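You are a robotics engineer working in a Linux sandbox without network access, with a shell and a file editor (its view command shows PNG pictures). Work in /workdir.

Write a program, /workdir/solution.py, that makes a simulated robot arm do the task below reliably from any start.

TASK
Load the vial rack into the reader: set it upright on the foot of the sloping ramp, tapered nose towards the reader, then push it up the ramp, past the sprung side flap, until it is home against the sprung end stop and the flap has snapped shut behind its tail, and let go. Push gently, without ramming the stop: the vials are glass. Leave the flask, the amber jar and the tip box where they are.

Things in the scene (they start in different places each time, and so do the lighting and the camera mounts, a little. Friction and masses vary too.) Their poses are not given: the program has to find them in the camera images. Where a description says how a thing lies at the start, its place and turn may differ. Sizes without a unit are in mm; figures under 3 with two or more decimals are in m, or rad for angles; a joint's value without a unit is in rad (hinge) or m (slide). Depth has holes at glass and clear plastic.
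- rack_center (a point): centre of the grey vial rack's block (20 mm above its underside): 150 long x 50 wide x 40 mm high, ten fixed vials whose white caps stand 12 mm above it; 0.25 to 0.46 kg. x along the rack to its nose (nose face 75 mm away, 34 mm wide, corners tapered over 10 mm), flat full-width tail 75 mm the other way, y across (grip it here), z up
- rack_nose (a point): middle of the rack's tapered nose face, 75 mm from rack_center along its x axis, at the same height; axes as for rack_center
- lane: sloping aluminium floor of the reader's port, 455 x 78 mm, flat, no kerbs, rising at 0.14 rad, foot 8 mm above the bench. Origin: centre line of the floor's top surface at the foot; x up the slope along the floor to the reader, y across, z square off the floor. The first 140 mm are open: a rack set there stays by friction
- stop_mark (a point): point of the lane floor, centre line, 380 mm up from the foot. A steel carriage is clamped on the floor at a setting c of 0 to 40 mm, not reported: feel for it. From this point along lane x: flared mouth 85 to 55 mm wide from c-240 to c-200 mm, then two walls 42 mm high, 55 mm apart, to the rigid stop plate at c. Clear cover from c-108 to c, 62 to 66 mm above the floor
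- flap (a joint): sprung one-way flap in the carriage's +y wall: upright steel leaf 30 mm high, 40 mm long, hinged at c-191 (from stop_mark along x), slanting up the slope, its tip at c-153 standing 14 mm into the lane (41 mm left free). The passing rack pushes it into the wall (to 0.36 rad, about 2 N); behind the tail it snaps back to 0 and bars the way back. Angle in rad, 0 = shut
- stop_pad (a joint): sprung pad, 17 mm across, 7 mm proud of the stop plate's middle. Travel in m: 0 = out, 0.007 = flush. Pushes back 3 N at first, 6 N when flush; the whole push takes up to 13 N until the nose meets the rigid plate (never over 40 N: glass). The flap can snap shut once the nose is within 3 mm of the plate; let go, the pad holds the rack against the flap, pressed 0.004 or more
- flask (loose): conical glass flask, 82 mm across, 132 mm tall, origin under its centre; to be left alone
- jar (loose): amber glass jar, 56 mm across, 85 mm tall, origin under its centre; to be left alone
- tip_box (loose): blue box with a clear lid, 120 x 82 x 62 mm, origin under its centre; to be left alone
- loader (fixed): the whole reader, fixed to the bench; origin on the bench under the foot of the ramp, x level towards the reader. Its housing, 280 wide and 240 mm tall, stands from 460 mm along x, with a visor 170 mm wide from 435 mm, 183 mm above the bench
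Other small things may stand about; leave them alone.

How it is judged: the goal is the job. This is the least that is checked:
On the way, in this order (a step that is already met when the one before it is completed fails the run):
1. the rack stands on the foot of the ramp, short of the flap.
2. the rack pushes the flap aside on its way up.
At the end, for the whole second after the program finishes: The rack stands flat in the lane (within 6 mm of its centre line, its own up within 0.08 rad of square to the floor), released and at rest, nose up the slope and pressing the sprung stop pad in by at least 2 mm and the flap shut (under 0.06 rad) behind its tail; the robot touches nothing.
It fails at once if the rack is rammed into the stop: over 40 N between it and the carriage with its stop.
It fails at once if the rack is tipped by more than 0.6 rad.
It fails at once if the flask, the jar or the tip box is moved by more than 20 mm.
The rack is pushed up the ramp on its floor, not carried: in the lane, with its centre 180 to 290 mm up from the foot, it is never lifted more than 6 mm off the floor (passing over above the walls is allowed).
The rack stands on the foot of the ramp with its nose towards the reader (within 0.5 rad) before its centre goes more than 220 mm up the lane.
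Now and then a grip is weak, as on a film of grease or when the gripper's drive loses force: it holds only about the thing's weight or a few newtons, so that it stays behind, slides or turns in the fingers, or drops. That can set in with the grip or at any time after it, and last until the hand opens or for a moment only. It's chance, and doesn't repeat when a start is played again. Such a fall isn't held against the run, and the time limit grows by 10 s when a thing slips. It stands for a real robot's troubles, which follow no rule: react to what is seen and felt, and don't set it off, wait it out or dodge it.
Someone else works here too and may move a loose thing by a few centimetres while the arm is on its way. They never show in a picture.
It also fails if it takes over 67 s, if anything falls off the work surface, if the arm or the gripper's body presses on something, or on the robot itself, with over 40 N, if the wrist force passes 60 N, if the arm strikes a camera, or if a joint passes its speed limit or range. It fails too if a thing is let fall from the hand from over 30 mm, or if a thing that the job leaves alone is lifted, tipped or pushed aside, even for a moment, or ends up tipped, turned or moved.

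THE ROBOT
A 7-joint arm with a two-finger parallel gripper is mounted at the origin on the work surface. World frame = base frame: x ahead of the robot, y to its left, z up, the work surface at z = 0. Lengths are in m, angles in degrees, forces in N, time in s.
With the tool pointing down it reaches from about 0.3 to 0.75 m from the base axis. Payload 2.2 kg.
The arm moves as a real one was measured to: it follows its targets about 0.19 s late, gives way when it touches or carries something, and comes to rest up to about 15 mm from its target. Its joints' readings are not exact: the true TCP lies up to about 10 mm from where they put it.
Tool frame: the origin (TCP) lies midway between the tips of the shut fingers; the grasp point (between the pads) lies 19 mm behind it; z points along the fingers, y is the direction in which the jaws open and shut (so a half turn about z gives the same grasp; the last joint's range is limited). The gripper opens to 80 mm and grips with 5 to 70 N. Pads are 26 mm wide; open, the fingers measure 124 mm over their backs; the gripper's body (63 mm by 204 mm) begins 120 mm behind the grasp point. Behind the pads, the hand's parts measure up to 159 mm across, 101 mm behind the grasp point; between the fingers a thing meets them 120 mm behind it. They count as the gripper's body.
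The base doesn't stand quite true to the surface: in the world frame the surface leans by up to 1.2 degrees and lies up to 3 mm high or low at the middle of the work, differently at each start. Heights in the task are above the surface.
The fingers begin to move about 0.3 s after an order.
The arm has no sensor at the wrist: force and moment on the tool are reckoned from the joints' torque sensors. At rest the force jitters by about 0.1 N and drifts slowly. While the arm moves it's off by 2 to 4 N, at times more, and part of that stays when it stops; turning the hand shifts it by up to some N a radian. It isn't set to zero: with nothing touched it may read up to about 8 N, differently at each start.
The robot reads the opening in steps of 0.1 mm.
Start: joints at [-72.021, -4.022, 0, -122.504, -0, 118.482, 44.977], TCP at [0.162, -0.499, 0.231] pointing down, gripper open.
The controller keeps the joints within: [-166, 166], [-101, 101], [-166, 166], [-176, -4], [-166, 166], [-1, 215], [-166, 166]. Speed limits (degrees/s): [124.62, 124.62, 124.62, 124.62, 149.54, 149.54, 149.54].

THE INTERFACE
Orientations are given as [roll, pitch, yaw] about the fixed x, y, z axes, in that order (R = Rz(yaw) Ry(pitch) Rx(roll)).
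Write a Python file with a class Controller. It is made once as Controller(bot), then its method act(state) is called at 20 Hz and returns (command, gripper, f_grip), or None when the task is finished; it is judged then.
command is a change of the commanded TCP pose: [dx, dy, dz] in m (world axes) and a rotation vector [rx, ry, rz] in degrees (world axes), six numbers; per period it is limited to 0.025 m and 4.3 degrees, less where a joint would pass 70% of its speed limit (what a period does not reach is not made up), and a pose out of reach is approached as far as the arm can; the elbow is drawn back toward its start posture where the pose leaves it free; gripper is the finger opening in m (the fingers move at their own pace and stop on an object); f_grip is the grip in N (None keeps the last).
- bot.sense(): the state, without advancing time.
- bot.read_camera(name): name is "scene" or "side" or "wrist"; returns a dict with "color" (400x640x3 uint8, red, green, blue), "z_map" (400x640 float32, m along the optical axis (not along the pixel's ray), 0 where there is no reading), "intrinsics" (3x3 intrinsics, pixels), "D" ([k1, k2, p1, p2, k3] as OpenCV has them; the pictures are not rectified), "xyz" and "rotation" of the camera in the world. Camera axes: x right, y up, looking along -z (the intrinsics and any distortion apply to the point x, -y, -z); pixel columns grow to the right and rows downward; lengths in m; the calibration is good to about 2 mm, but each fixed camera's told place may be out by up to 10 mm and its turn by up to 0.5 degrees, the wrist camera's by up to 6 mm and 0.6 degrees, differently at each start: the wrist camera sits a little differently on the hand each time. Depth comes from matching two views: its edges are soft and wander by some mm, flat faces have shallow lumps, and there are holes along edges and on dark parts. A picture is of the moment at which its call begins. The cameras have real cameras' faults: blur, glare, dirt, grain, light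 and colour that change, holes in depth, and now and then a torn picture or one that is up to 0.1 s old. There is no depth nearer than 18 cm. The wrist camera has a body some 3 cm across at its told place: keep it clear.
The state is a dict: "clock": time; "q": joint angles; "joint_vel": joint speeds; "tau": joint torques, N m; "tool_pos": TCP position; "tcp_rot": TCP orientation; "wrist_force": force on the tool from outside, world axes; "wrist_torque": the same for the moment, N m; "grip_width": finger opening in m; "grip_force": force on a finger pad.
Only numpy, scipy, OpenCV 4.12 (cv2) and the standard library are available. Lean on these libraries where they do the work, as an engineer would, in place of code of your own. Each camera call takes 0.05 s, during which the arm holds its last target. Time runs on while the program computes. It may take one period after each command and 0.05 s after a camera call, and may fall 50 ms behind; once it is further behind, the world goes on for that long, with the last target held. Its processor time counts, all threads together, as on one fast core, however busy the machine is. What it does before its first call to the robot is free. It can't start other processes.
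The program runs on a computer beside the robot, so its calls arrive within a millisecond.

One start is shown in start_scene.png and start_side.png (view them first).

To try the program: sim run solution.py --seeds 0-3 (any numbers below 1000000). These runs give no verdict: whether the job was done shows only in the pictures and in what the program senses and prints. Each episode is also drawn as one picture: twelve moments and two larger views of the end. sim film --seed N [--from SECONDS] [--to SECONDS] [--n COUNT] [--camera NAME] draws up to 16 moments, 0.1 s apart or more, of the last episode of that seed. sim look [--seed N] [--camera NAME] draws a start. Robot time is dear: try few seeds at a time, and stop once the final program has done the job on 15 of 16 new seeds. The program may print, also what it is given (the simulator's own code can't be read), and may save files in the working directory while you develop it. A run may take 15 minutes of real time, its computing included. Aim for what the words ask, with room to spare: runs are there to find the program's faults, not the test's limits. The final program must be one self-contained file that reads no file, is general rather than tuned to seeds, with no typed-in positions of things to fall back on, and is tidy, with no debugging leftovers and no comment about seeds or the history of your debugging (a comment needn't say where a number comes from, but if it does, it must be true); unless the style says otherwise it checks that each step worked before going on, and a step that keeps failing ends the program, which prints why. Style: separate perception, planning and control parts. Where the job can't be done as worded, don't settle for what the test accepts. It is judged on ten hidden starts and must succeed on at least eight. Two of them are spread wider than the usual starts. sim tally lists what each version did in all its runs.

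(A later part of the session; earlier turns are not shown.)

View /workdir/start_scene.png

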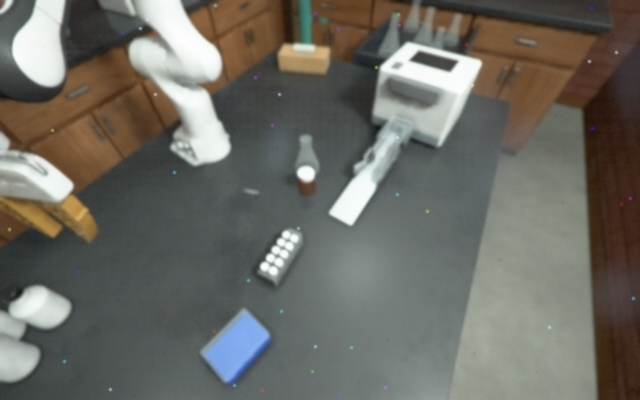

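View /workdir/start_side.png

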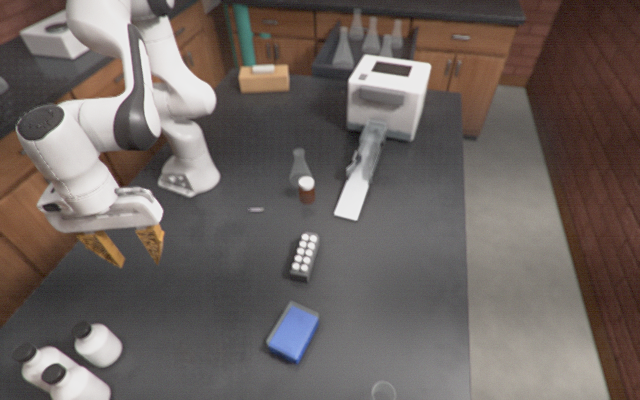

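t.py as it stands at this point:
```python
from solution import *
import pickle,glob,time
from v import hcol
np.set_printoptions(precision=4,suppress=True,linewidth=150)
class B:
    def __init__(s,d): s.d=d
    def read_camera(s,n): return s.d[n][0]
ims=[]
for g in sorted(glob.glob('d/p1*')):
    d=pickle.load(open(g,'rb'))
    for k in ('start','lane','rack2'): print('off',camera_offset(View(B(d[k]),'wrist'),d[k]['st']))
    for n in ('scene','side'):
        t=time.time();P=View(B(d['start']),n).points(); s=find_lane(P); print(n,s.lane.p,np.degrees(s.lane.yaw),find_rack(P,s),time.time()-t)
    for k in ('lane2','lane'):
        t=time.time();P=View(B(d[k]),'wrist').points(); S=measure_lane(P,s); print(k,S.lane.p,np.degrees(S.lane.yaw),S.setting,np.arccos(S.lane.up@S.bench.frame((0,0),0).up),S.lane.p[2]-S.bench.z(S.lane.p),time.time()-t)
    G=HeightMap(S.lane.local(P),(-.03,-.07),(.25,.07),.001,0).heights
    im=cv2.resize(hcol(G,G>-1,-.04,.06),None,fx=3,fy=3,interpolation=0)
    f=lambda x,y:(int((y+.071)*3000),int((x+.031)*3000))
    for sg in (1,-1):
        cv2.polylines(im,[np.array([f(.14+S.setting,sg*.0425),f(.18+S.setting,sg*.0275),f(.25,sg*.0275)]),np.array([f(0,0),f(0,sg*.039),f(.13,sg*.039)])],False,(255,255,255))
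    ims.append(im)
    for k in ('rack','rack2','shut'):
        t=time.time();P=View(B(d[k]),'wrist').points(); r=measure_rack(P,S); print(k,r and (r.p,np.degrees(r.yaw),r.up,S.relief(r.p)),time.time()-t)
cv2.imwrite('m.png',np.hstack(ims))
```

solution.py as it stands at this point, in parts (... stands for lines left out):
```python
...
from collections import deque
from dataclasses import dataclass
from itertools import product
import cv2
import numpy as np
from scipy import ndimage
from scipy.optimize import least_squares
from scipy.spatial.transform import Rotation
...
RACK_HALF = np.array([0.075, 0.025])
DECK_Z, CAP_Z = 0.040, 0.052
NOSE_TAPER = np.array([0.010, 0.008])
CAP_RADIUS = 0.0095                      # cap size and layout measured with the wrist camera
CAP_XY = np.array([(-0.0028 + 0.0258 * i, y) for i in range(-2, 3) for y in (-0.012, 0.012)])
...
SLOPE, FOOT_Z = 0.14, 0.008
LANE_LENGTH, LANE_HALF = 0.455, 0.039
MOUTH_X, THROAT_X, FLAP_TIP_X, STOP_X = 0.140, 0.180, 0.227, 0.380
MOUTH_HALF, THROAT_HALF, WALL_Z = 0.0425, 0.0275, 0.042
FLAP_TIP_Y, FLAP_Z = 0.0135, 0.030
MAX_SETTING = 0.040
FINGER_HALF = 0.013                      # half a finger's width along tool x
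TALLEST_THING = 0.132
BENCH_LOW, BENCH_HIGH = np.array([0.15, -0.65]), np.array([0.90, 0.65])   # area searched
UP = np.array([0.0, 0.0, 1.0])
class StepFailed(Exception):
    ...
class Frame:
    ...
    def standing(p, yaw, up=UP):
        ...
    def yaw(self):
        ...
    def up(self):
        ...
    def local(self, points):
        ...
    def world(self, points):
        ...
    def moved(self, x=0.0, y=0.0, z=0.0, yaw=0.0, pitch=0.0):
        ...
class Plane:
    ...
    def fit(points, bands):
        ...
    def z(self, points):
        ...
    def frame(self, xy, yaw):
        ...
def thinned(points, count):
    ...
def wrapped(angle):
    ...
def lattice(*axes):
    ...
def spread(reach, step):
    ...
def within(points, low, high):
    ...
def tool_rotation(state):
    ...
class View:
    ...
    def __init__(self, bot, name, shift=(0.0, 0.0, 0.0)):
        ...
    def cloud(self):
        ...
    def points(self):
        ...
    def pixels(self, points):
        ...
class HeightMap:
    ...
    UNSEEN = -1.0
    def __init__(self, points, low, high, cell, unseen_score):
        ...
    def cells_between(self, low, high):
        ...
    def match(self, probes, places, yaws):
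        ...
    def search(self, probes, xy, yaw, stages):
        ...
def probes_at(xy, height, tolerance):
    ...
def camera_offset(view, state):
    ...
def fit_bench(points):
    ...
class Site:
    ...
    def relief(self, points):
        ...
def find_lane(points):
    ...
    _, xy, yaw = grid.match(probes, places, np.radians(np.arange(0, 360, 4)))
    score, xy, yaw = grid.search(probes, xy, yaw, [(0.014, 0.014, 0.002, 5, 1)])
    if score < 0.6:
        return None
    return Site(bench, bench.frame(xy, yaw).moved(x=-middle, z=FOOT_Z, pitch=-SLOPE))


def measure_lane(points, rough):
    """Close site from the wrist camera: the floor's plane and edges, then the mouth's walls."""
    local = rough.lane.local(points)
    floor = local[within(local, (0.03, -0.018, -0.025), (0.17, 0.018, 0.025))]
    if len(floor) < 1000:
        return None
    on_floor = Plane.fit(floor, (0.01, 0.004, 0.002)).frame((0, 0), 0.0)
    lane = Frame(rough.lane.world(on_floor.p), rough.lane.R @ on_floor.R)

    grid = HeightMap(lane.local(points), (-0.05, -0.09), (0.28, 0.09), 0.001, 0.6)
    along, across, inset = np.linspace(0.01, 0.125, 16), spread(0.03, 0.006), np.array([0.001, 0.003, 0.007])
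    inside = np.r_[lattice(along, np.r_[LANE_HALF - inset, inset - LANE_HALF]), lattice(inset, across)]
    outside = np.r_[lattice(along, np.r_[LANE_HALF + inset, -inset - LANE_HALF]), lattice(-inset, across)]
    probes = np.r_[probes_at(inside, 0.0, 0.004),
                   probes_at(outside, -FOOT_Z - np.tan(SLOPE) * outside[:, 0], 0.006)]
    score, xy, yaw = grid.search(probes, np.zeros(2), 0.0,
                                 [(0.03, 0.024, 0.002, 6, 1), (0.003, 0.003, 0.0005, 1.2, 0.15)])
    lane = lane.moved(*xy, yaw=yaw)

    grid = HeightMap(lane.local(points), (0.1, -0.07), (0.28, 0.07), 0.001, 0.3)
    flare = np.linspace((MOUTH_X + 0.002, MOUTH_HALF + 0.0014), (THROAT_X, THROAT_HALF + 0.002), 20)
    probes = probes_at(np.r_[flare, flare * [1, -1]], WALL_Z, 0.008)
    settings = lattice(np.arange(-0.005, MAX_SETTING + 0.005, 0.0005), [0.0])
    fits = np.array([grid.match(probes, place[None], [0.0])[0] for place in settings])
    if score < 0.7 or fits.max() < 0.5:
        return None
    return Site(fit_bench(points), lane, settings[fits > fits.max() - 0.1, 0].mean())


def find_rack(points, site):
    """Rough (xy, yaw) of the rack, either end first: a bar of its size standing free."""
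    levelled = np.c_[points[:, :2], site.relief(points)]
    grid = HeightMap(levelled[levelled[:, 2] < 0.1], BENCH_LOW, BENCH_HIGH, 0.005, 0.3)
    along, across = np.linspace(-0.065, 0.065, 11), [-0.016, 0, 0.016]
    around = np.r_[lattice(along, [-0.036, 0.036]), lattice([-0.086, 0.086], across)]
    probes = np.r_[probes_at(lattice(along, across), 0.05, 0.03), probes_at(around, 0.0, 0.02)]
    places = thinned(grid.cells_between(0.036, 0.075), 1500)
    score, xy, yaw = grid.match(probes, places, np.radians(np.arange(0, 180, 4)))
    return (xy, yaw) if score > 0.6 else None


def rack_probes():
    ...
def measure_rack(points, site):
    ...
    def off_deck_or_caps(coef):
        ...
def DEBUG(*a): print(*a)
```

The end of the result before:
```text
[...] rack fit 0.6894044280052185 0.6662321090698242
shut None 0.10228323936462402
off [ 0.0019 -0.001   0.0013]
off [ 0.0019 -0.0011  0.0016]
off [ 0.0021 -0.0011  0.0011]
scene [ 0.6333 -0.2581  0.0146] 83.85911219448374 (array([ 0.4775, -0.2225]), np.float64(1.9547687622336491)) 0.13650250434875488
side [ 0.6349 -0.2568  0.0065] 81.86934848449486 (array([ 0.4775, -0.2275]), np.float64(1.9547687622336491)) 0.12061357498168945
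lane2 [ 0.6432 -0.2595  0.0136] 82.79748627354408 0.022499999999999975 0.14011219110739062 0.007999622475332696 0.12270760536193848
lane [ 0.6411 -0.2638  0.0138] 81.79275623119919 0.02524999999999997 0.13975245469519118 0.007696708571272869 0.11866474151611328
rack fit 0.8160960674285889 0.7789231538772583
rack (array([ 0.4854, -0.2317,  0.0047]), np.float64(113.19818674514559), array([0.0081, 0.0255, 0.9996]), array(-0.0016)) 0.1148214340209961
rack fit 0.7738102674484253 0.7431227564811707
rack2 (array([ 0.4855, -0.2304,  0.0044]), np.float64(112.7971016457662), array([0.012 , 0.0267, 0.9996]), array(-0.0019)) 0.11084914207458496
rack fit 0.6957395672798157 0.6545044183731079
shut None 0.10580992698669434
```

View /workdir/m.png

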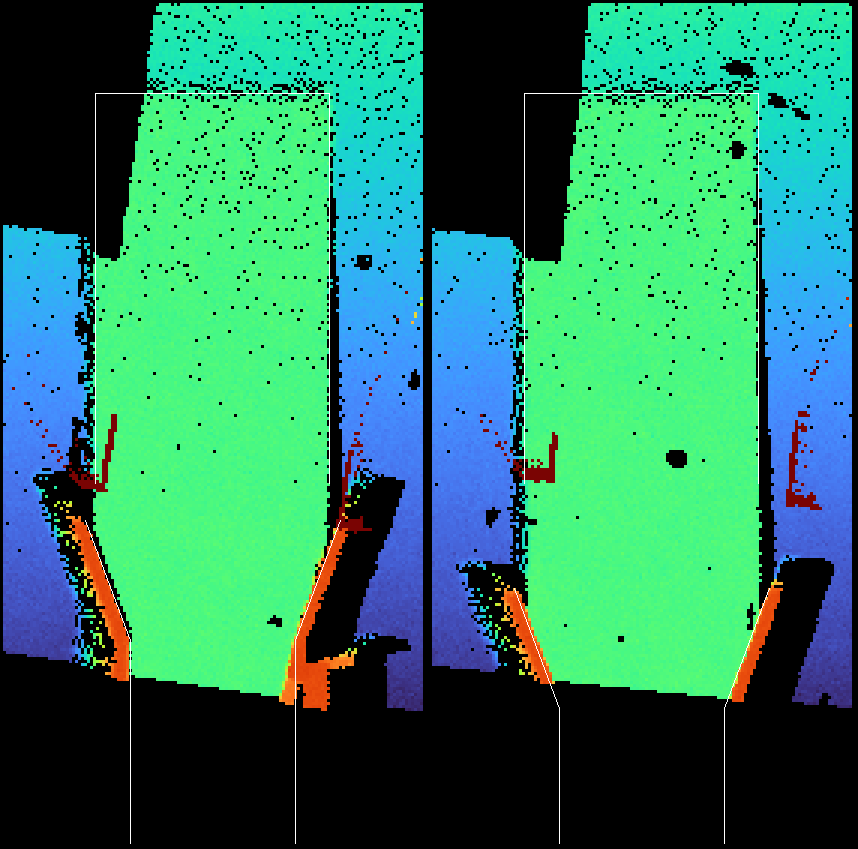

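```bash
cd /workdir; python3 - <<'E'
s=open('solution.py').read()
a=s.index("def measure_lane"); b=s.index("def find_rack")
s=s[:a]+'''def floor_probes():
    """The edges of the open part of the floor, seen square on."""
    along, across = np.linspace(0.01, 0.125, 24), spread(0.03, 0.006)
    inset = np.array([0.0007, 0.0015, 0.003, 0.007])
    inside = np.r_[lattice(along, np.r_[LANE_HALF - inset, inset - LANE_HALF]), lattice(inset, across)]
    outside = np.r_[lattice(along, np.r_[LANE_HALF + inset, -inset - LANE_HALF]), lattice(-inset, across)]
    return np.r_[probes_at(inside, 0.0, 0.004),
                 probes_at(outside, -FOOT_Z - np.tan(SLOPE) * outside[:, 0], 0.006)]


def wall_probes(setting):
    """The tops of the carriage's walls and the floor beside them, leaving out the flap."""
    x = np.arange(MOUTH_X + 0.002, THROAT_X + 0.06, 0.002)
    y = np.interp(x, (MOUTH_X, THROAT_X), (MOUTH_HALF, THROAT_HALF))
    rows = []
    for beyond, height in ((-0.003, 0.0), (-0.0015, 0.0), (0.001, WALL_Z), (0.002, WALL_Z), (0.003, WALL_Z)):
        wall = np.c_[x + setting, y + beyond]
        rows.append(probes_at(np.r_[wall[x < THROAT_X], wall * [1, -1]], height, 0.008))
    return np.vstack(rows)


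def measure_lane(points, rough):
    """Close site from the wrist camera: the floor's plane and edges, then the carriage's walls."""
    local = rough.lane.local(points)
    floor = local[within(local, (0.03, -0.018, -0.025), (0.17, 0.018, 0.025))]
    if len(floor) < 1000:
        return None
    on_floor = Plane.fit(floor, (0.01, 0.004, 0.002)).frame((0, 0), 0.0)
    lane = Frame(rough.lane.world(on_floor.p), rough.lane.R @ on_floor.R)

    local = lane.local(points)
    grid = HeightMap(local[local[:, 2] < 0.06], (-0.05, -0.09), (0.32, 0.09), 0.001, 0.5)
    _, xy, yaw = grid.search(floor_probes(), np.zeros(2), 0.0,
                             [(0.03, 0.024, 0.002, 6, 1), (0.003, 0.003, 0.001, 1.2, 0.3)])
    settings = np.arange(-0.004, MAX_SETTING + 0.005, 0.001)
    fits = [grid.match(wall_probes(c), xy + lattice([0.0], spread(0.002, 0.001)), [yaw])[0] for c in settings]
    setting = settings[np.argmax(fits)]
    score, xy, yaw = grid.search(np.r_[floor_probes(), wall_probes(setting)], xy, yaw,
                                 [(0.002, 0.004, 0.0005, 1.5, 0.15)])
    DEBUG("lane fit", score, max(fits))
    if score < 0.65 or max(fits) < 0.55:
        return None
    return Site(fit_bench(points), lane.moved(*xy, yaw=yaw), setting)


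'''+s[b:]
s=s[:s.index("\ndef DEBUG")]
s+='''

def measure_home(points, site):
    """Where the rack's tail is along the lane (None if unseen), and whether the flap is shut."""
    local = site.lane.local(points) - [site.setting, 0, 0]
    deck = local[within(local, (THROAT_X, -0.018, DECK_Z - 0.004), (STOP_X, 0.008, DECK_Z + 0.004))]
    tail = np.percentile(deck[:, 0], 1) + site.setting if len(deck) > 200 else None
    leaf = within(local, (FLAP_TIP_X - 0.016, FLAP_TIP_Y - 0.005, FLAP_Z - 0.005),
                  (FLAP_TIP_X - 0.004, FLAP_TIP_Y + 0.008, FLAP_Z + 0.005))
    DEBUG("home", tail and tail - site.setting, leaf.sum())
    return tail, leaf.sum() > 25


class Clutter:
    """The parts of the bench that the fixed cameras cannot see to be bare.

    Glass leaves holes in the depth, so a hole counts as a thing.  What the arm hides keeps
    its earlier state.
    """
    CELL = 0.006

    def __init__(self):
        axes = [np.arange(low, high, self.CELL) for low, high in zip(BENCH_LOW, BENCH_HIGH)]
        self.xy = lattice(*axes)
        self.taken = np.ones([len(axis) for axis in axes], bool)

    def update(self, sightings, site, rack, tool_pos):
        """Take in (view, site as that camera has it) pairs; the rack itself is not clutter."""
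        bare = np.zeros(len(self.xy), bool)
        covered = bare.copy()
        for view, own in sightings:
            shift = site.lane.p - own.lane.p
            cloud = view.cloud() + shift
            height = cloud[..., 2] - shift[2] - own.bench.z(cloud - shift)
            on_rack = within(rack.local(cloud), -RACK_HALF - 0.015, RACK_HALF + 0.015)
            on_lane = within(site.lane.local(cloud), (-0.01, -0.06), (LANE_LENGTH, 0.06))
            on_arm = (height > TALLEST_THING + 0.01) | (np.linalg.norm(cloud[..., :2] - tool_pos[:2], axis=2) < 0.06)
            hidden = view.valid & on_arm & (height > 0.07)
            thing = ~view.valid | ~(hidden | on_rack | on_lane | (height < 0.02))
            thing = cv2.morphologyEx(thing.astype(np.uint8), cv2.MORPH_OPEN, np.ones((5, 5))) > 0
            hidden = cv2.dilate(hidden.astype(np.uint8), np.ones((7, 7))) > 0

            cells = self.xy - shift[:2]
            u, v = view.pixels(np.c_[cells, own.bench.z(cells)]).T
            seen = (u >= 0) & (u < thing.shape[1]) & (v >= 0) & (v < thing.shape[0])
            u, v = u * seen, v * seen
            seen &= ~hidden[v, u]
            bare |= seen & ~thing[v, u]
            covered |= seen & thing[v, u]
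        self.taken = (~bare & (covered | self.taken.ravel())).reshape(self.taken.shape)


class GripWatch:
    """Notices the rack shifting in the fingers by following its caps in the wrist picture."""
    SEARCH, TOLERANCE = 30, 7            # pixels

    def __init__(self, view, rack):
        corners = rack.world(lattice([-0.015, 0.035], [-0.02, 0.02], [CAP_Z]))
        uv = view.pixels(corners)
        size = np.array(view.depth.shape[::-1])
        self.low = np.clip(uv.min(axis=0), self.SEARCH, size - 3 * self.SEARCH)
        self.high = np.clip(uv.max(axis=0), self.low + self.SEARCH, size - self.SEARCH)
        self.patch = self._crop(view, 0)
        self.doubts = 0

    def _crop(self, view, margin):
        (u0, v0), (u1, v1) = self.low - margin, self.high + margin
        return cv2.GaussianBlur(cv2.cvtColor(view.colour[v0:v1, u0:u1], cv2.COLOR_RGB2GRAY), (5, 5), 0)

    def slipped(self, view):
        """True once two pictures running show a shift; one alone may be torn."""
        fit = cv2.matchTemplate(self._crop(view, self.SEARCH), self.patch, cv2.TM_CCOEFF_NORMED)
        _, likeness, _, place = cv2.minMaxLoc(fit)
        shift = np.linalg.norm(np.subtract(place, self.SEARCH))
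        self.doubts = self.doubts + 1 if shift > self.TOLERANCE or likeness < 0.5 else 0
        DEBUG("watch", round(likeness, 2), np.subtract(place, self.SEARCH))
        return self.doubts >= 2


# ======================================================================================
# Planning
#
# A hand pose is (x, y, z, yaw, tilt x, tilt y): the TCP, the heading of tool x, not
# wrapped, and a rotation vector that tilts the downward-pointing hand.
# ======================================================================================

GRASP_POINT = np.array([-0.002, 0.0, 0.013])     # of the TCP, in the rack's frame
PLACE_X = 0.078                                  # of the rack's centre, up the lane
LOW_CARRY, HIGH_CARRY = 0.042, TALLEST_THING + 0.025     # of the rack's underside
CAMERA_ASIDE = 0.0145                            # of the wrist camera, along tool -y
PUSH_Y, PUSH_Z = -0.004, 0.020                   # of the fingertips: clear of flap and wall
PUSH_LEAN = np.radians(3)                        # so that the tips touch first
WRIST_RANGE = np.radians(155)


def hand_pose(frame, yaw):
    """The pose pointing down `frame`'s z axis, with the equivalent of its heading nearest `yaw`."""
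    axis = np.cross(UP, frame.up)
    tilt = axis / np.sinc(np.arccos(min(frame.up[2], 1.0)) / np.pi)
    x = Rotation.from_rotvec(-tilt).apply(frame.R[:, 0])
    return np.r_[frame.p, yaw + wrapped(np.arctan2(x[1], x[0]) - yaw), tilt[:2]]


def hand_rotation(pose):
    return Rotation.from_rotvec([*pose[4:], 0.0]) * Rotation.from_euler("xz", [np.pi, pose[3]])


def raised(pose, rise):
    return pose + [0, 0, rise, 0, 0, 0]


def wrist_angle(xy, yaw):
    """About where the last joint stands with the hand down at xy, heading `yaw`."""
    return np.arctan2(xy[1], xy[0]) + np.pi / 4 - yaw


def reachable_yaw(xy, yaw, near, period=2 * np.pi):
    """Of the headings yaw + k period that the wrist can take at xy, the one nearest `near`."""
    options = yaw + period * np.arange(-4, 5)
    excess = np.maximum(abs(wrist_angle(xy, options)) - WRIST_RANGE, 0)
    return options[np.argmin(100 * excess + abs(options - near))]


def viewing_pose(site, xy, yaw, height):
    """A hand pose with xy in the gap between the fingers as the wrist camera sees it."""
    over = Frame.standing(np.r_[xy, site.bench.z(np.asarray(xy)) + height], yaw)
    return hand_pose(over.moved(y=-CAMERA_ASIDE), yaw)


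def stands_on_foot(rack, site):
    x, y, z = site.lane.local(rack.p)
    aligned = rack.R[:, 0] @ site.lane.R[:, 0] > np.cos(0.12) and rack.up @ site.lane.up > np.cos(0.06)
    nose_y = site.lane.local(rack.world([RACK_HALF[0], 0, 0]))[1]
    return aligned and 0.05 < x < 0.125 and abs(y) < 0.010 and abs(nose_y) < 0.012 and abs(z) < 0.006


def plan_grasp(rack, site, yaw_now):
    """Hand poses for taking the rack and for setting it down, with the least turning."""
    goal = site.lane.moved(x=PLACE_X)
    push_yaw = reachable_yaw(goal.p, goal.yaw, yaw_now)
    options = []
    for flip, turns in product((0.0, np.pi), product((-1, 0, 1), repeat=2)):
        take, put = (hand_pose(frame.moved(*GRASP_POINT, yaw=flip), yaw_now + 2 * np.pi * k)
                     for frame, k in zip((rack, goal), turns))
        if max(abs(wrist_angle(pose, pose[3])) for pose in (take, put)) < WRIST_RANGE:
            turning = abs(take[3] - yaw_now) + 2 * abs(put[3] - take[3]) + abs(push_yaw - put[3])
            options.append((turning, take, put))
    if not options:
        raise StepFailed("the wrist cannot turn the rack onto the lane")
    return min(options, key=lambda option: option[0])[1:]


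class CarryPlanner:
    """Finds a level route for the held rack: low and round the clutter if it can, else over it."""
    OUTLINE = np.r_[lattice(np.linspace(-0.075, 0.067, 7), [-0.025, 0.025]),
                    lattice([-0.075, 0.075], [-0.012, 0.012]), lattice([0.0], [-0.04, 0.04])]
    LEAST_GAP, EASY_GAP = 0.018, 0.045
    PROGRESS = np.linspace(0, 1, 41)

    def __init__(self, clutter, site):
        self.site = site
        self.cell = clutter.CELL
        x, y, _ = site.lane.local(np.c_[clutter.xy, site.bench.z(clutter.xy) + 0.06]).T
        x = x - site.setting
        inner = np.interp(x, (MOUTH_X, THROAT_X), (MOUTH_HALF, 0.0))
        walls = ((x > MOUTH_X) & (abs(y) > inner) & (abs(y) < 0.055)).reshape(clutter.taken.shape)
        # The walls are fixed and closely measured, so the rack may pass them nearer.
        self.gaps = np.minimum(ndimage.distance_transform_edt(~clutter.taken) * self.cell,
                               ndimage.distance_transform_edt(~walls) * self.cell + 0.012)

    def gap(self, poses):
        """The room round the rack at each pose."""
        c, s = np.cos(poses[:, 3:4]), np.sin(poses[:, 3:4])
        x = poses[:, :1] + c * self.OUTLINE[:, 0] - s * self.OUTLINE[:, 1] - BENCH_LOW[0]
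        y = poses[:, 1:2] + s * self.OUTLINE[:, 0] + c * self.OUTLINE[:, 1] - BENCH_LOW[1]
        return ndimage.map_coordinates(self.gaps, [x / self.cell, y / self.cell], order=1).min(axis=1)

    def _route(self, take, put, swerve, run_in, turning):
        t = self.PROGRESS[:, None]
        behind = put[:2] - run_in * self.site.lane.R[:2, 0]
        xy = ((1 - t) ** 3 * take[:2] + 3 * t * (1 - t) ** 2 * (take[:2] + swerve)
              + 3 * t ** 2 * (1 - t) * behind + t ** 3 * put[:2])
        turned = np.interp(self.PROGRESS, turning, (0, 1))
        yaw = take[3] + (put[3] - take[3]) * turned ** 2 * (3 - 2 * turned)
        return np.c_[xy, self.site.bench.z(xy) + GRASP_POINT[2], yaw, np.zeros((len(xy), 2))]

    def plan(self, take, put):
        """Hand poses from above `take` to above `put`."""
        routes = [self._route(take, put, *shape) for shape in product(
            lattice(spread(0.14, 0.07), spread(0.14, 0.07)), (0.05, 0.12, 0.22),
            ((0.0, 0.8), (0.0, 0.45), (0.35, 0.8)))]
        gaps = self.gap(np.vstack(routes)).reshape(len(routes), -1)
        lengths = np.linalg.norm(np.diff(np.array(routes)[..., :2], axis=1), axis=2).sum(axis=1)
        crowding = (np.maximum(1 - gaps / self.EASY_GAP, 0) ** 2).mean(axis=1)
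        needed = max(min(self.LEAST_GAP, gaps[0, 0] - 0.002, gaps[0, -1] - 0.002), 0.008)
        costs = np.where(gaps.min(axis=1) > needed, lengths + 2 * crowding, np.inf)
        DEBUG("carry", gaps[np.argmin(costs)].round(3), costs.min())
        if np.isinf(costs.min()):
            return raised(self._route(take, put, np.zeros(2), 0.0, (0.0, 1.0)), HIGH_CARRY)
        route = routes[np.argmin(costs)]
        return raised(route, max(LOW_CARRY, take[2] - route[0, 2] + 0.02))


def pushing_pose(site, tail_x, y=PUSH_Y, z=PUSH_Z):
    """The hand pose with the front of the shut fingers at tail_x up the lane."""
    frame = site.lane.moved(tail_x - FINGER_HALF, y, z, pitch=-PUSH_LEAN)
    return hand_pose(frame, reachable_yaw(site.lane.p, site.lane.yaw, site.lane.yaw))


# ======================================================================================
# Control
#
# Motions are generators that yield one command a period.
# ======================================================================================

class Arm:
    """Follows hand poses, trimming out the arm's sag and friction from its own readings."""
    PERIOD, LAG = 0.05, 0.19
    MAX_STEP, MAX_TURN = 0.024, np.radians(4.1)
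    TRIM_GAIN, TRIM_SPEED = 2.0, 0.12
    TURN_RATE = np.radians(70)
    GRIP_FORCE = 50.0

    def __init__(self, bot):
        self.bot = bot
        self.state = bot.sense()
        yaw = reachable_yaw(self.position, np.radians(self.state["tcp_rot"][2]), 0.0)
        self.target = np.r_[self.position, yaw, 0.0, 0.0]
        self.sent_p, self.sent_r = self.position.copy(), tool_rotation(self.state)
        self.history = deque([np.r_[self.clock, self.target]], maxlen=12)
        self.trim = np.zeros(6)
        self.forces = deque([self.state["wrist_force"]], maxlen=3)
        self.opening = 0.08

    clock = property(lambda self: self.state["clock"])
    position = property(lambda self: np.asarray(self.state["tool_pos"]))
    width = property(lambda self: self.state["grip_width"])
    force = property(lambda self: np.mean(self.forces, axis=0))

    def due(self, lag=LAG):
        """The target of `lag` ago: where the hand should be by now."""
        times, *columns = np.transpose(self.history)
        return np.array([np.interp(self.clock - lag, times, column) for column in columns])

    def error(self, pose):
        turn = hand_rotation(pose) * tool_rotation(self.state).inv()
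        return np.r_[pose[:3] - self.position, turn.as_rotvec()]

    def step(self, pressing=None):
        """One period towards the target.  Along `pressing` the arm is left to give way."""
        self.state = self.bot.sense()
        self.history.append(np.r_[self.clock, self.target])
        error = self.error(self.due())
        if pressing is not None:
            error[:3] -= pressing * (error[:3] @ pressing)
        pace = abs(self.due(0.0) - self.due(0.3)) / 0.3 * [1, 1, 1, 0.25, 0.25, 0.25]
        gain = self.TRIM_GAIN * np.clip(1.2 - np.linalg.norm(pace) / self.TRIM_SPEED, 0.15, 1.0)
        limit = np.repeat([0.025, 0.15], 3)
        self.trim = np.clip(self.trim + gain * self.PERIOD * error, -limit, limit)

        shift = self.target[:3] + self.trim[:3] - self.sent_p
        turn = (Rotation.from_rotvec(self.trim[3:]) * hand_rotation(self.target) * self.sent_r.inv()).as_rotvec()
        shift *= self.MAX_STEP / max(np.linalg.norm(shift), self.MAX_STEP)
        turn *= self.MAX_TURN / max(np.linalg.norm(turn), self.MAX_TURN)
        self.sent_p, self.sent_r = self.sent_p + shift, Rotation.from_rotvec(turn) * self.sent_r
        yield np.r_[shift, np.degrees(turn)], self.opening, self.GRIP_FORCE
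        self.forces.append(self.state["wrist_force"])

    def follow(self, poses, speed, stop=None, pressing=None, ramp=0.4):
        """Run through the poses, easing in and out.  Returns False if `stop()` cut it short."""
        path = np.vstack([self.target, poses])
        legs = np.diff(path, axis=0)
        times = np.maximum(np.linalg.norm(legs[:, :3], axis=1) / speed,
                           np.linalg.norm(legs[:, 3:], axis=1) / self.TURN_RATE)
        times = np.r_[0.0, np.cumsum(times + 1e-6)]
        start = self.bot.sense()["clock"]
        window = np.linspace(-ramp, 0.0, 9)
        elapsed = 0.0
        while elapsed < times[-1] + ramp:
            elapsed = min(self.bot.sense()["clock"] - start + self.PERIOD, elapsed + 2 * self.PERIOD)
            self.target = np.array([np.interp(elapsed + window, times, column).mean() for column in path.T])
            yield from self.step(pressing)
            if stop is not None and stop():
                self.target = self.due()
                return False
        return True

    def settle(self, tolerance=0.0015, patience=1.5, stop=None, pressing=None):
        """Hold until the hand is at rest on the target.  Returns False if `stop()` cut it short."""
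        start = self.bot.sense()["clock"]
        while self.clock < start + patience:
            before = self.position
            yield from self.step(pressing)
            if stop is not None and stop():
                return False
            error = self.error(self.target) * np.repeat([1, 0.12], 3)
            if np.linalg.norm(error) < tolerance and np.linalg.norm(self.position - before) < 0.2 * tolerance:
                break
        return True

    def hold(self, seconds, pressing=None):
        for _ in range(round(seconds / self.PERIOD)):
            yield from self.step(pressing)

    def set_fingers(self, opening, pressing=None):
        """Open or shut the fingers and wait until they have stopped."""
        self.opening = opening
        yield from self.hold(0.4, pressing)
        for _ in range(30):
            before = self.width
            yield from self.step(pressing)
            if abs(self.width - before) < 0.0003:
                break

    def feeler(self, direction, limit):
        """A test for the force from `direction` rising more than `limit` above what it is now."""
        base = self.force
        return lambda: (self.force - base) @ direction > limit


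# ======================================================================================
# Task
# ======================================================================================

class Controller:
    """Finds things, puts the rack on the ramp, pushes it home; each step is checked."""
    FIXED_CAMERAS = ("scene", "side")
    VIEW_HEIGHT, LANE_VIEW_HEIGHT = 0.16, 0.24   # of the TCP above the bench
    HOVER = 0.062                                # of the TCP above the grasp
    OPEN, GRASP_OPENING = 0.08, 0.068
    TRAVEL, CARRY, APPROACH, PUSH, CREEP = 0.30, 0.16, 0.08, 0.05, 0.012     # speeds

    def __init__(self, bot):
        self.bot = bot
        self.arm = Arm(bot)
        self.clutter = Clutter()
        self.offset = np.zeros(3)                # of the wrist camera, in tool axes
        self.camera_sites = {}
        self.site = None
        self.commands = self.run()

    def act(self, state):
        self.arm.state = state
        try:
            return next(self.commands, None)
        except StepFailed as failure:
            print(f"Stopped at {state['clock']:.1f} s: {failure}")
            return None

    def run(self):
        self.calibrate()
        sightings = self.survey()
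        guess = self.spot_rack(sightings)
        parked = self.arm.position
        yield from self.inspect_lane()
        self.clutter.update(sightings, self.site, self.site.bench.frame(*guess), parked)
        for _ in range(5):
            rack = yield from self.inspect_rack(*guess)
            if stands_on_foot(rack, self.site):
                break
            guess = yield from self.transfer(rack)
        else:
            raise StepFailed("the rack could not be set on the foot of the ramp")
        yield from self.push_home(rack)

    def report(self, news):
        print(f"{self.arm.clock:5.1f} s  {news}")

    # ---- looking ----

    def wrist_view(self):
        return View(self.bot, "wrist", -tool_rotation(self.arm.state).apply(self.offset))

    def calibrate(self):
        offsets = [camera_offset(View(self.bot, "wrist"), self.arm.state) for _ in range(3)]
        offsets = [offset for offset in offsets if offset is not None]
        if offsets:
            self.offset = np.median(offsets, axis=0)
        DEBUG("offset", self.offset)

    def survey(self):
        """A view from each fixed camera that finds the lane, with the site as it has it."""
        sightings = []
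        for name in self.FIXED_CAMERAS:
            for _ in range(3):
                view = View(self.bot, name)
                site = self.camera_sites.get(name) or find_lane(view.points())
                if site is not None:
                    self.camera_sites[name] = site
                    sightings.append((view, site))
                    break
        if not sightings:
            raise StepFailed("the fixed cameras do not find the ramp")
        return sightings

    def spot_rack(self, sightings):
        for view, own in sightings:
            found = find_rack(view.points(), own)
            if found is not None:
                return found
        raise StepFailed("the fixed cameras do not find the rack")

    def go_view(self, pose):
        """Move to a viewing pose with open fingers, rising first if the hand is low."""
        arm = self.arm
        rise = min(pose[2], self.VIEW_HEIGHT - 0.02) - arm.target[2]
        if rise > 0.02:
            yield from arm.follow(raised(arm.target, rise), self.TRAVEL, ramp=0.3)
        arm.opening = self.OPEN
        yield from arm.follow(pose, self.TRAVEL, ramp=0.5)
        yield from arm.settle(0.004)

    def inspect_lane(self):
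        for rough, x in product(list(self.camera_sites.values()), (0.145, 0.125)):
            xy = rough.lane.world([x, 0, 0])[:2]
            yaw = reachable_yaw(xy, rough.lane.yaw, rough.lane.yaw)
            yield from self.go_view(viewing_pose(rough, xy, yaw, self.LANE_VIEW_HEIGHT))
            self.site = measure_lane(self.wrist_view().points(), rough)
            if self.site is not None:
                self.report(f"lane measured, carriage set at {self.site.setting * 1000:.0f} mm")
                return
        raise StepFailed("the wrist camera cannot measure the lane")

    def inspect_rack(self, xy, yaw):
        """Measure the rack from above, starting where it is thought to be."""
        for attempt in range(4):
            yaw = reachable_yaw(xy, yaw, self.arm.target[3], np.pi)
            yield from self.go_view(viewing_pose(self.site, xy, yaw, self.VIEW_HEIGHT + 0.03 * attempt))
            points = self.wrist_view().points()
            rack = measure_rack(points, self.site)
            if rack is not None:
                DEBUG("rack", self.arm.clock, rack.p, np.degrees(rack.yaw), "in lane", self.site.lane.local(rack.p), np.degrees(rack.yaw - self.site.lane.yaw))
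                return rack
            xy, yaw = find_rack(points, self.site) or self.spot_rack(self.survey())
        raise StepFailed("the wrist camera cannot measure the rack")

    # ---- moving the rack to the ramp ----

    def transfer(self, rack):
        """One try at taking the rack to the ramp.  Returns the (xy, yaw) to look for it at."""
        arm = self.arm
        self.clutter.update(self.survey(), self.site, rack, arm.position)
        grasp = yield from self.take(rack)
        if grasp is not None:
            yield from self.carry(*grasp)
        yield from arm.set_fingers(self.GRASP_OPENING, pressing=UP)
        return arm.target[:2], arm.target[3]

    def take(self, rack):
        """Grip the rack, looking again from just above it in case it has been moved."""
        arm = self.arm
        arm.opening = self.GRASP_OPENING
        for _ in range(3):
            take, put = plan_grasp(rack, self.site, arm.target[3])
            above = take + np.r_[self.HOVER * rack.up, 0, 0, 0]
            if abs(take[3] - arm.target[3]) > 0.5 or np.linalg.norm(take[:2] - arm.target[:2]) > 0.04:
                yield from arm.follow(np.r_[above[:2], arm.target[2], above[3:]], self.TRAVEL)
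            yield from arm.follow(above, self.CARRY)
            yield from arm.settle(0.003)
            last, rack = rack, measure_rack(self.wrist_view().points(), self.site)
            if rack is None:
                self.report("the rack is no longer plain to see under the hand")
                return None
            DEBUG("hover", arm.clock, rack.p - last.p, np.degrees(rack.yaw - last.yaw))
            if np.linalg.norm(rack.p - last.p) < 0.005 and abs(wrapped(rack.yaw - last.yaw)) < 0.06:
                break
            self.report("the rack has moved")
        else:
            return None

        take, put = plan_grasp(rack, self.site, arm.target[3])
        bump = arm.feeler(UP, 9.0)
        if not ((yield from arm.follow(take, self.APPROACH, bump)) and (yield from arm.settle(0.002, 0.8, bump))):
            self.report("the fingers met something on the way down")
            return None
        DEBUG("at grasp", arm.clock, arm.error(take))
        yield from arm.set_fingers(0.0, pressing=rack.R[:, 1])
        DEBUG("gripped", arm.clock, arm.error(take), arm.width, arm.state["grip_force"])
        if not self.holding():
            self.report(f"the fingers closed to {arm.width * 1000:.0f} mm, not on the rack")
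            return None
        return rack, take, put

    def holding(self):
        return abs(self.arm.width - 2 * RACK_HALF[1]) < 0.006

    def carry(self, rack, take, put):
        """Carry the gripped rack and set it down: on the ramp, or nearby if it slips."""
        arm = self.arm
        self.clutter.update(self.survey(), self.site, rack, arm.position)
        planner = CarryPlanner(self.clutter, self.site)
        route = planner.plan(take, put)
        watch = GripWatch(self.wrist_view(), rack)
        next_look = arm.clock
        base = arm.force

        def trouble():
            nonlocal next_look
            if not self.holding() or np.linalg.norm(arm.force - base) > 18.0:
                return True
            if arm.clock < next_look and not watch.doubts:
                return False
            next_look = arm.clock + 0.25
            return watch.slipped(self.wrist_view())

        just_above = put + np.r_[0.008 * self.site.lane.up, 0, 0, 0]
        carried = ((yield from arm.follow(route[0], self.CARRY, trouble))
                   and (yield from arm.follow(route, self.CARRY, trouble))
                   and (yield from arm.settle(0.004, 0.6, trouble))
                   and (yield from arm.follow(just_above, self.APPROACH, trouble))
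                   and (yield from arm.settle(0.002, 1.0, trouble)))
        DEBUG("carried", arm.clock, carried, arm.error(arm.target), arm.width, arm.state["grip_force"], arm.force - base)
        if carried:
            yield from self.set_down(put)
            return
        self.report("the rack slipped in the fingers")
        if self.holding():
            yield from self.set_down_nearby(planner, route, take, put)

    def set_down_nearby(self, planner, route, take, put):
        """Put a slipping rack on the bench right here if there is room, else at the nearer end."""
        arm = self.arm
        here = arm.target
        outline = Frame.standing(here[:3], here[3]).world(np.c_[planner.OUTLINE, np.zeros(len(planner.OUTLINE))])
        over_ramp = within(self.site.lane.local(outline), (-0.015, -0.055), (LANE_LENGTH, 0.055)).any()
        k = np.argmin(np.linalg.norm((route - here)[:, :4] * [1, 1, 0, 0.08], axis=1))
        if 0 < k and not over_ramp and planner.gap(here[None])[0] > planner.LEAST_GAP:
            rest = np.r_[here[:2], self.site.bench.z(here) + GRASP_POINT[2], here[3], 0, 0]
        else:
            way, rest = (route[k::-1], take) if k < len(route) / 2 else (route[k:], put)
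            if len(way) > 1:
                yield from arm.follow(way, self.CARRY, lambda: not self.holding())
        if self.holding():
            yield from self.set_down(rest, 0.04)

    def set_down(self, pose, speed=0.02):
        """Lower until the rack's weight is felt to be taken, or to just past `pose`."""
        arm = self.arm
        landed = arm.feeler(UP, 7.0)
        if (yield from arm.follow(raised(pose, -0.003), speed, landed, pressing=UP, ramp=0.2)):
            yield from arm.settle(0.002, 0.35, landed, pressing=UP)
        DEBUG("down", arm.clock, arm.error(pose), landed(), arm.force)

    # ---- pushing ----

    def push_home(self, rack):
        """Push on the tail with the shut fingers until the stop is felt, then check by eye."""
        arm, site = self.arm, self.site
        self.report("the rack stands on the foot of the ramp")
        arm.opening = 0.0
        tail, y, _ = site.lane.local(rack.world([-RACK_HALF[0], 0, PUSH_Z]))
        for firmness in (13.0, 17.0, 20.0):
            yield from self.push(tail, y, firmness)
            tail, flap_shut = yield from self.withdraw()
            if tail is None:
                raise StepFailed("the rack is not to be seen in the lane")
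            if flap_shut and tail > site.setting + FLAP_TIP_X - 0.006:
                self.report("the rack is home and the flap is shut")
                return
            self.report("the rack is not home yet")
            y = PUSH_Y
        raise StepFailed("the flap does not shut behind the rack")

    def push(self, tail, y, firmness):
        arm, site = self.arm, self.site
        ahead = site.lane.R[:, 0]
        home = site.setting + STOP_X - 2 * RACK_HALF[0]
        yield from arm.follow(pushing_pose(site, tail - 0.014, y, 0.075), self.TRAVEL)
        yield from arm.settle(0.004)
        bump = arm.feeler(UP, 9.0)
        if not (yield from arm.follow(pushing_pose(site, tail - 0.012, y), self.APPROACH, bump)):
            raise StepFailed("something is in the way behind the rack")
        yield from arm.settle(0.003, 0.6)

        if tail < home - 0.025:
            way = [pushing_pose(site, x, y if x <= tail else PUSH_Y) for x in (tail, (tail + home - 0.02) / 2, home - 0.02)]
            if not (yield from arm.follow(way, self.PUSH, arm.feeler(-ahead, 17.0))):
                self.report("the rack is stuck short of the stop")
                return
        stop_felt = arm.feeler(-ahead, firmness)
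        DEBUG("creep", arm.clock)
        yield from arm.follow(pushing_pose(site, home + 0.03), self.CREEP, stop_felt, pressing=ahead, ramp=0.1)
        yield from arm.hold(0.3, pressing=ahead)
        DEBUG("pushed", arm.clock, stop_felt(), site.lane.local(arm.position) - [home - FINGER_HALF, 0, 0], site.lane.local(arm.target[:3])[0] - home + FINGER_HALF)

    def withdraw(self):
        """Ease off the rack, rise out of the lane and look at tail and flap."""
        arm, site = self.arm, self.site
        tail = site.lane.local(arm.position)[0] + FINGER_HALF
        yield from arm.follow(pushing_pose(site, tail - 0.012), 0.04, pressing=site.lane.R[:, 0], ramp=0.2)
        yield from arm.follow([pushing_pose(site, tail - 0.02, z=0.06), pushing_pose(site, tail - 0.04, z=0.09)],
                              self.APPROACH)
        yield from arm.settle(0.004)
        for _ in range(3):
            tail, flap_shut = measure_home(self.wrist_view().points(), site)
            if flap_shut:
                break
        return tail, flap_shut

def DEBUG(*a): print(*a)
'''
open('solution.py','w').write(s)
E
python3 t.py | grep lane
cat > mk.py <<'E'
# builds dev.py = solution + recording
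import sys
s=open('solution.py').read()
s+='''
import pickle, time
np.set_printoptions(precision=4,suppress=True,linewidth=200)
_C=Controller
class _Bot:
    def __init__(s,b): s.b=b; s.shots=[]
    def sense(s): return s.b.sense()
    def read_camera(s,n):
        st=s.b.sense(); f=s.b.read_camera(n); s.shots.append((n,st,f)); return f
class Controller(_C):
    def __init__(s,bot):
        s.rec=_Bot(bot); s.log=[]; _C.__init__(s,s.rec); s.id=int(time.time()*1000); s.saved=False
    def act(s,st):
        r=_C.act(s,st)
        s.log.append((st,s.arm.target.copy(),s.arm.trim.copy()))
        HOOK
        if r is None:
            S=s.site
            pickle.dump(dict(log=s.log,shots=s.rec.shots,site=S and (S.bench.coef,S.lane.p,S.lane.R,S.setting),offset=s.offset,taken=s.clutter.taken),open('d/r_%d.pkl'%s.id,'wb'))
            print('saved',s.id)
        return r
'''.replace('HOOK',sys.argv[1] if len(sys.argv)>1 else 'pass')
open('dev.py','w').write(s)
E
python3 mk.py; sim run dev.py --seeds 0
```

```text
lane fit 0.7206712365150452 0.7466179132461548
lane2 [ 0.627  -0.2401  0.0091] 85.7881068813383 0.001 0.1395363229629563 0.008060094795332574 0.12853336334228516
lane fit 0.7466558218002319 0.7892000079154968
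lane [ 0.6274 -0.2437  0.0091] 85.88921266933805 0.002 0.13997208324134924 0.007763839380885713 0.12167024612426758
lane fit 0.6887602210044861 0.666083037853241
lane2 [ 0.6414 -0.2613  0.0134] 82.09301485824147 0.023 0.14011219110738984 0.007723915090445125 0.17678475379943848
lane fit 0.7287822961807251 0.718890905380249
lane [ 0.6425 -0.2645  0.0137] 82.44677762349669 0.025 0.13975245469519118 0.007624098510467919 0.17171406745910645
seed 0: stopped at 37.98 s: the program stopped with an error, or used up its computing time (37.98 s, 0.17 s of it while the program computed)
  peaks (forces smoothed over 0.04 s; joint_speed as a share of its limit): {'wrist_N': 11.16, 'joint_speed': 0.31}
  printed:
    Traceback (most recent call last):
      File "/workdir/dev.py", line 1002, in act
        pickle.dump(dict(log=s.log,shots=s.rec.shots,site=S and (S.bench.coef,S.lane.p,S.lane.R,S.setting),offset=s.offset,taken=s.clutter.taken),open('d/r_%d.pkl'%s.id,'wb'))
        ~~~~~~~~~~~^^^^^^^^^^^^^^^^^^^^^^^^^^^^^^^^^^^^^^^^^^^^^^^^^^^^^^^^^^^^^^^^^^^^^^^^^^^^^^^^^^^^^^^^^^^^^^^^^^^^^^^^^^^^^^^^^^^^^^^^^^^^^^^^^^^^^^^^^^^^^^^^^^^^^^^^^^^^
    OSError: [Errno 27] File too large
    offset [-0.0034  0.0005 -0.0042]
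    lane fit 0.8007343411445618 0.8835567831993103
      3.9 s  lane measured, carriage set at 30 mm
    rack fit 0.7876105308532715 0.7607736587524414
    rack 6.225 [ 0.3865 -0.2993  0.0024] 79.20058402990502 in lane [-0.1265  0.1922  0.0037] -2.049708481477358
    rack fit 0.7548686265945435 0.7190943360328674
    hover 8.125 [ 0.0018  0.0035 -0.0005] -0.4001225732247033
    at grasp 10.175 [-0.0013  0.0006  0.0038 -0.0023 -0.0002 -0.0009]
    gripped 10.775 [-0.0026  0.0008  0.002  -0.0008  0.0032  0.0023] 0.047874 49.98156577348709
    carry [0.005 0.007 0.017 0.025 0.032 0.036 0.039 0.041 0.04  0.038 0.035 0.03  0.024 0.017 0.01  0.001 0.    0.008 0.017 0.008 0.004 0.    0.008 0.004 0.    0.    0.    0.    0.004 0.013 0.024 0.036 0.045
     0.054 0.063 0.063 0.058 0.053 0.05  0.047 0.043] inf
    watch 0.99 [0 0]
    watch 1.0 [0 0]
    watch 0.99 [0 0]
    watch 0.93 [0 0]
    watch 0.95 [0 0]
    watch 0.97 [0 0]
    watch 0.98 [0 0]
    watch 0.96 [0 0]
    watch 0.98 [0 0]
    watch 0.96 [0 0]
    watch 0.98 [0 0]
    watch 0.97 [0 0]
    watch 0.97 [0 0]
    watch 0.96 [0 0]
    watch 0.96 [0 0]
    watch 0.95 [0 0]
    watch 0.95 [0 0]
    watch 0.96 [0 0]
    watch 0.95 [0 0]
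    watch 0.96 [0 0]
    watch 0.97 [0 0]
    watch 0.97 [0 0]
    watch 0.97 [0 0]
    watch 0.97 [0 0]
    watch 0.97 [0 0]
    watch 0.95 [0 0]
    watch 0.94 [0 0]
    watch 0.94 [0 0]
    watch 0.94 [0 0]
    carried 18.175 True [-0.0008  0.0009  0.0035 -0.0015 -0.001   0.0006] 0.047874 49.97729256749153 [ 1.1    -0.3142 -4.7669]
    down 19.325 [ 0.0014 -0.001   0.0001 -0.0012  0.0012 -0.0019] False [ -4.4242 -12.0781  -9.2761]
    rack fit 0.7780411839485168 0.7485092878341675
    rack 21.925 [ 0.6048 -0.1327  0.0231] 80.8281061175509 in lane [ 0.0725  0.0017 -0.0016] -0.4221863938314754
     21.9 s  the rack stands on the foot of the ramp
    creep 30.675
    pushed 35.275 False [ 0.0077 -0.0035  0.0211] 0.029999999999999957
    home 0.2320235355739382 32
     37.9 s  the rack is home and the flap is shut
seed 0 drawn, picture: /workdir/pics/film_5_0.png
1 run
```

View /workdir/pics/film_5_0.png

```bash
cd /workdir; wc -l solution.py; ls -la d; ulimit -f; df -h . | tail -1
```

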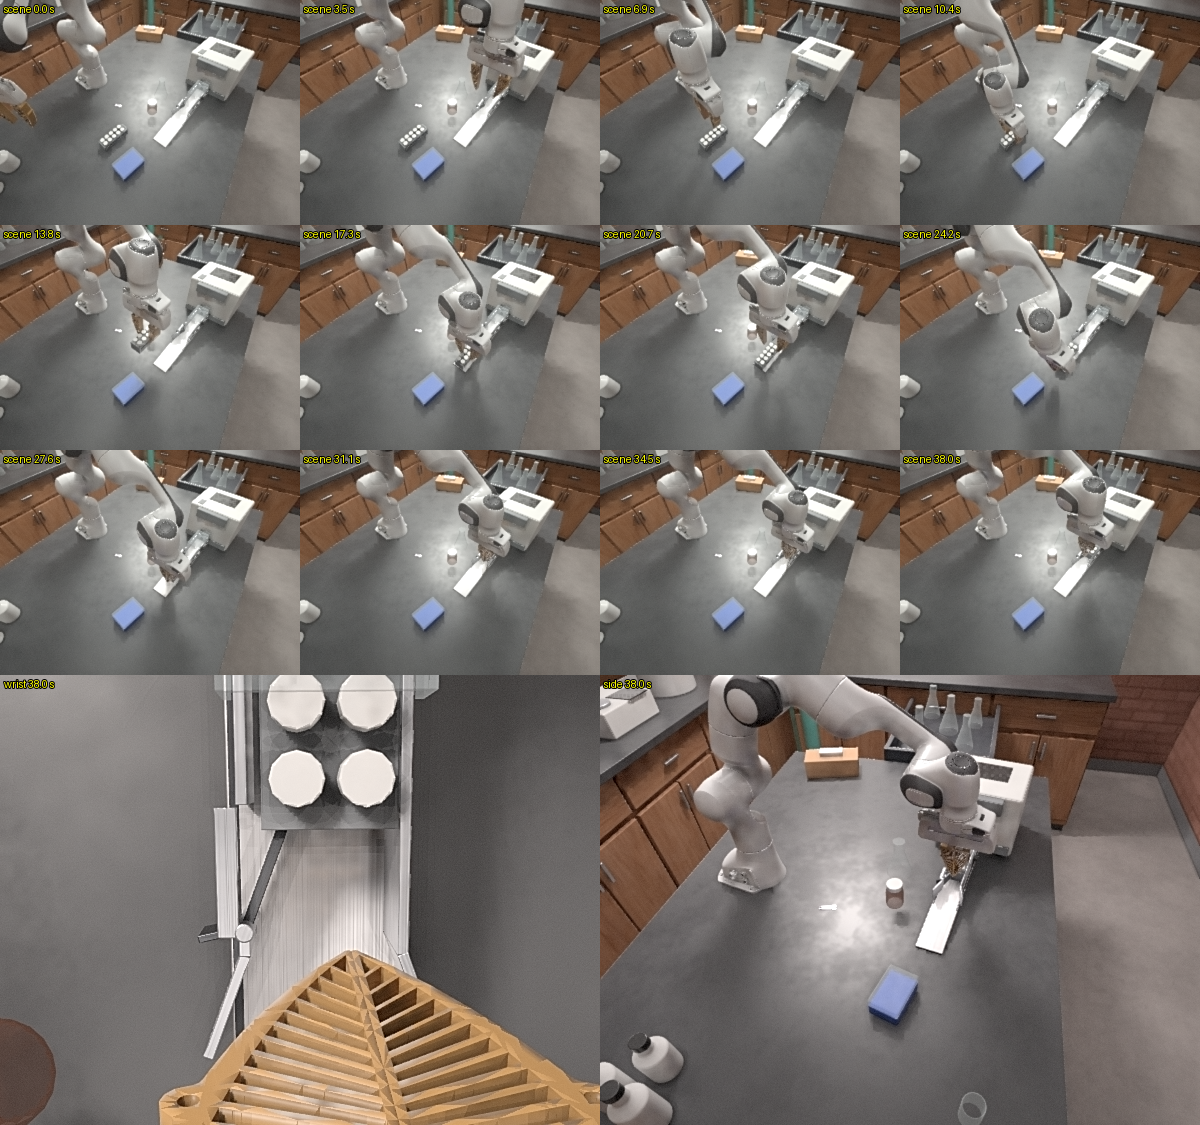

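```text
983 solution.py
total 181344
drwxr-xr-x 2 agent agent     4096 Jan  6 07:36 .
drwxr-xr-x 4 agent agent     4096 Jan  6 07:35 ..
-rw-r--r-- 1 agent agent 16132409 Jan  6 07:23 p0_1799220229833.pkl
-rw-r--r-- 1 agent agent 16132409 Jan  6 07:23 p0_1799220229866.pkl
-rw-r--r-- 1 agent agent 43154125 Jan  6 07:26 p1_1799220409300.pkl
-rw-r--r-- 1 agent agent 43154125 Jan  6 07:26 p1_1799220410129.pkl
-rw-r--r-- 1 agent agent 67108864 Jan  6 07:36 r_1799220904904.pkl
unlimited
/dev/vda        252G  2.1G   80G   3% /
```

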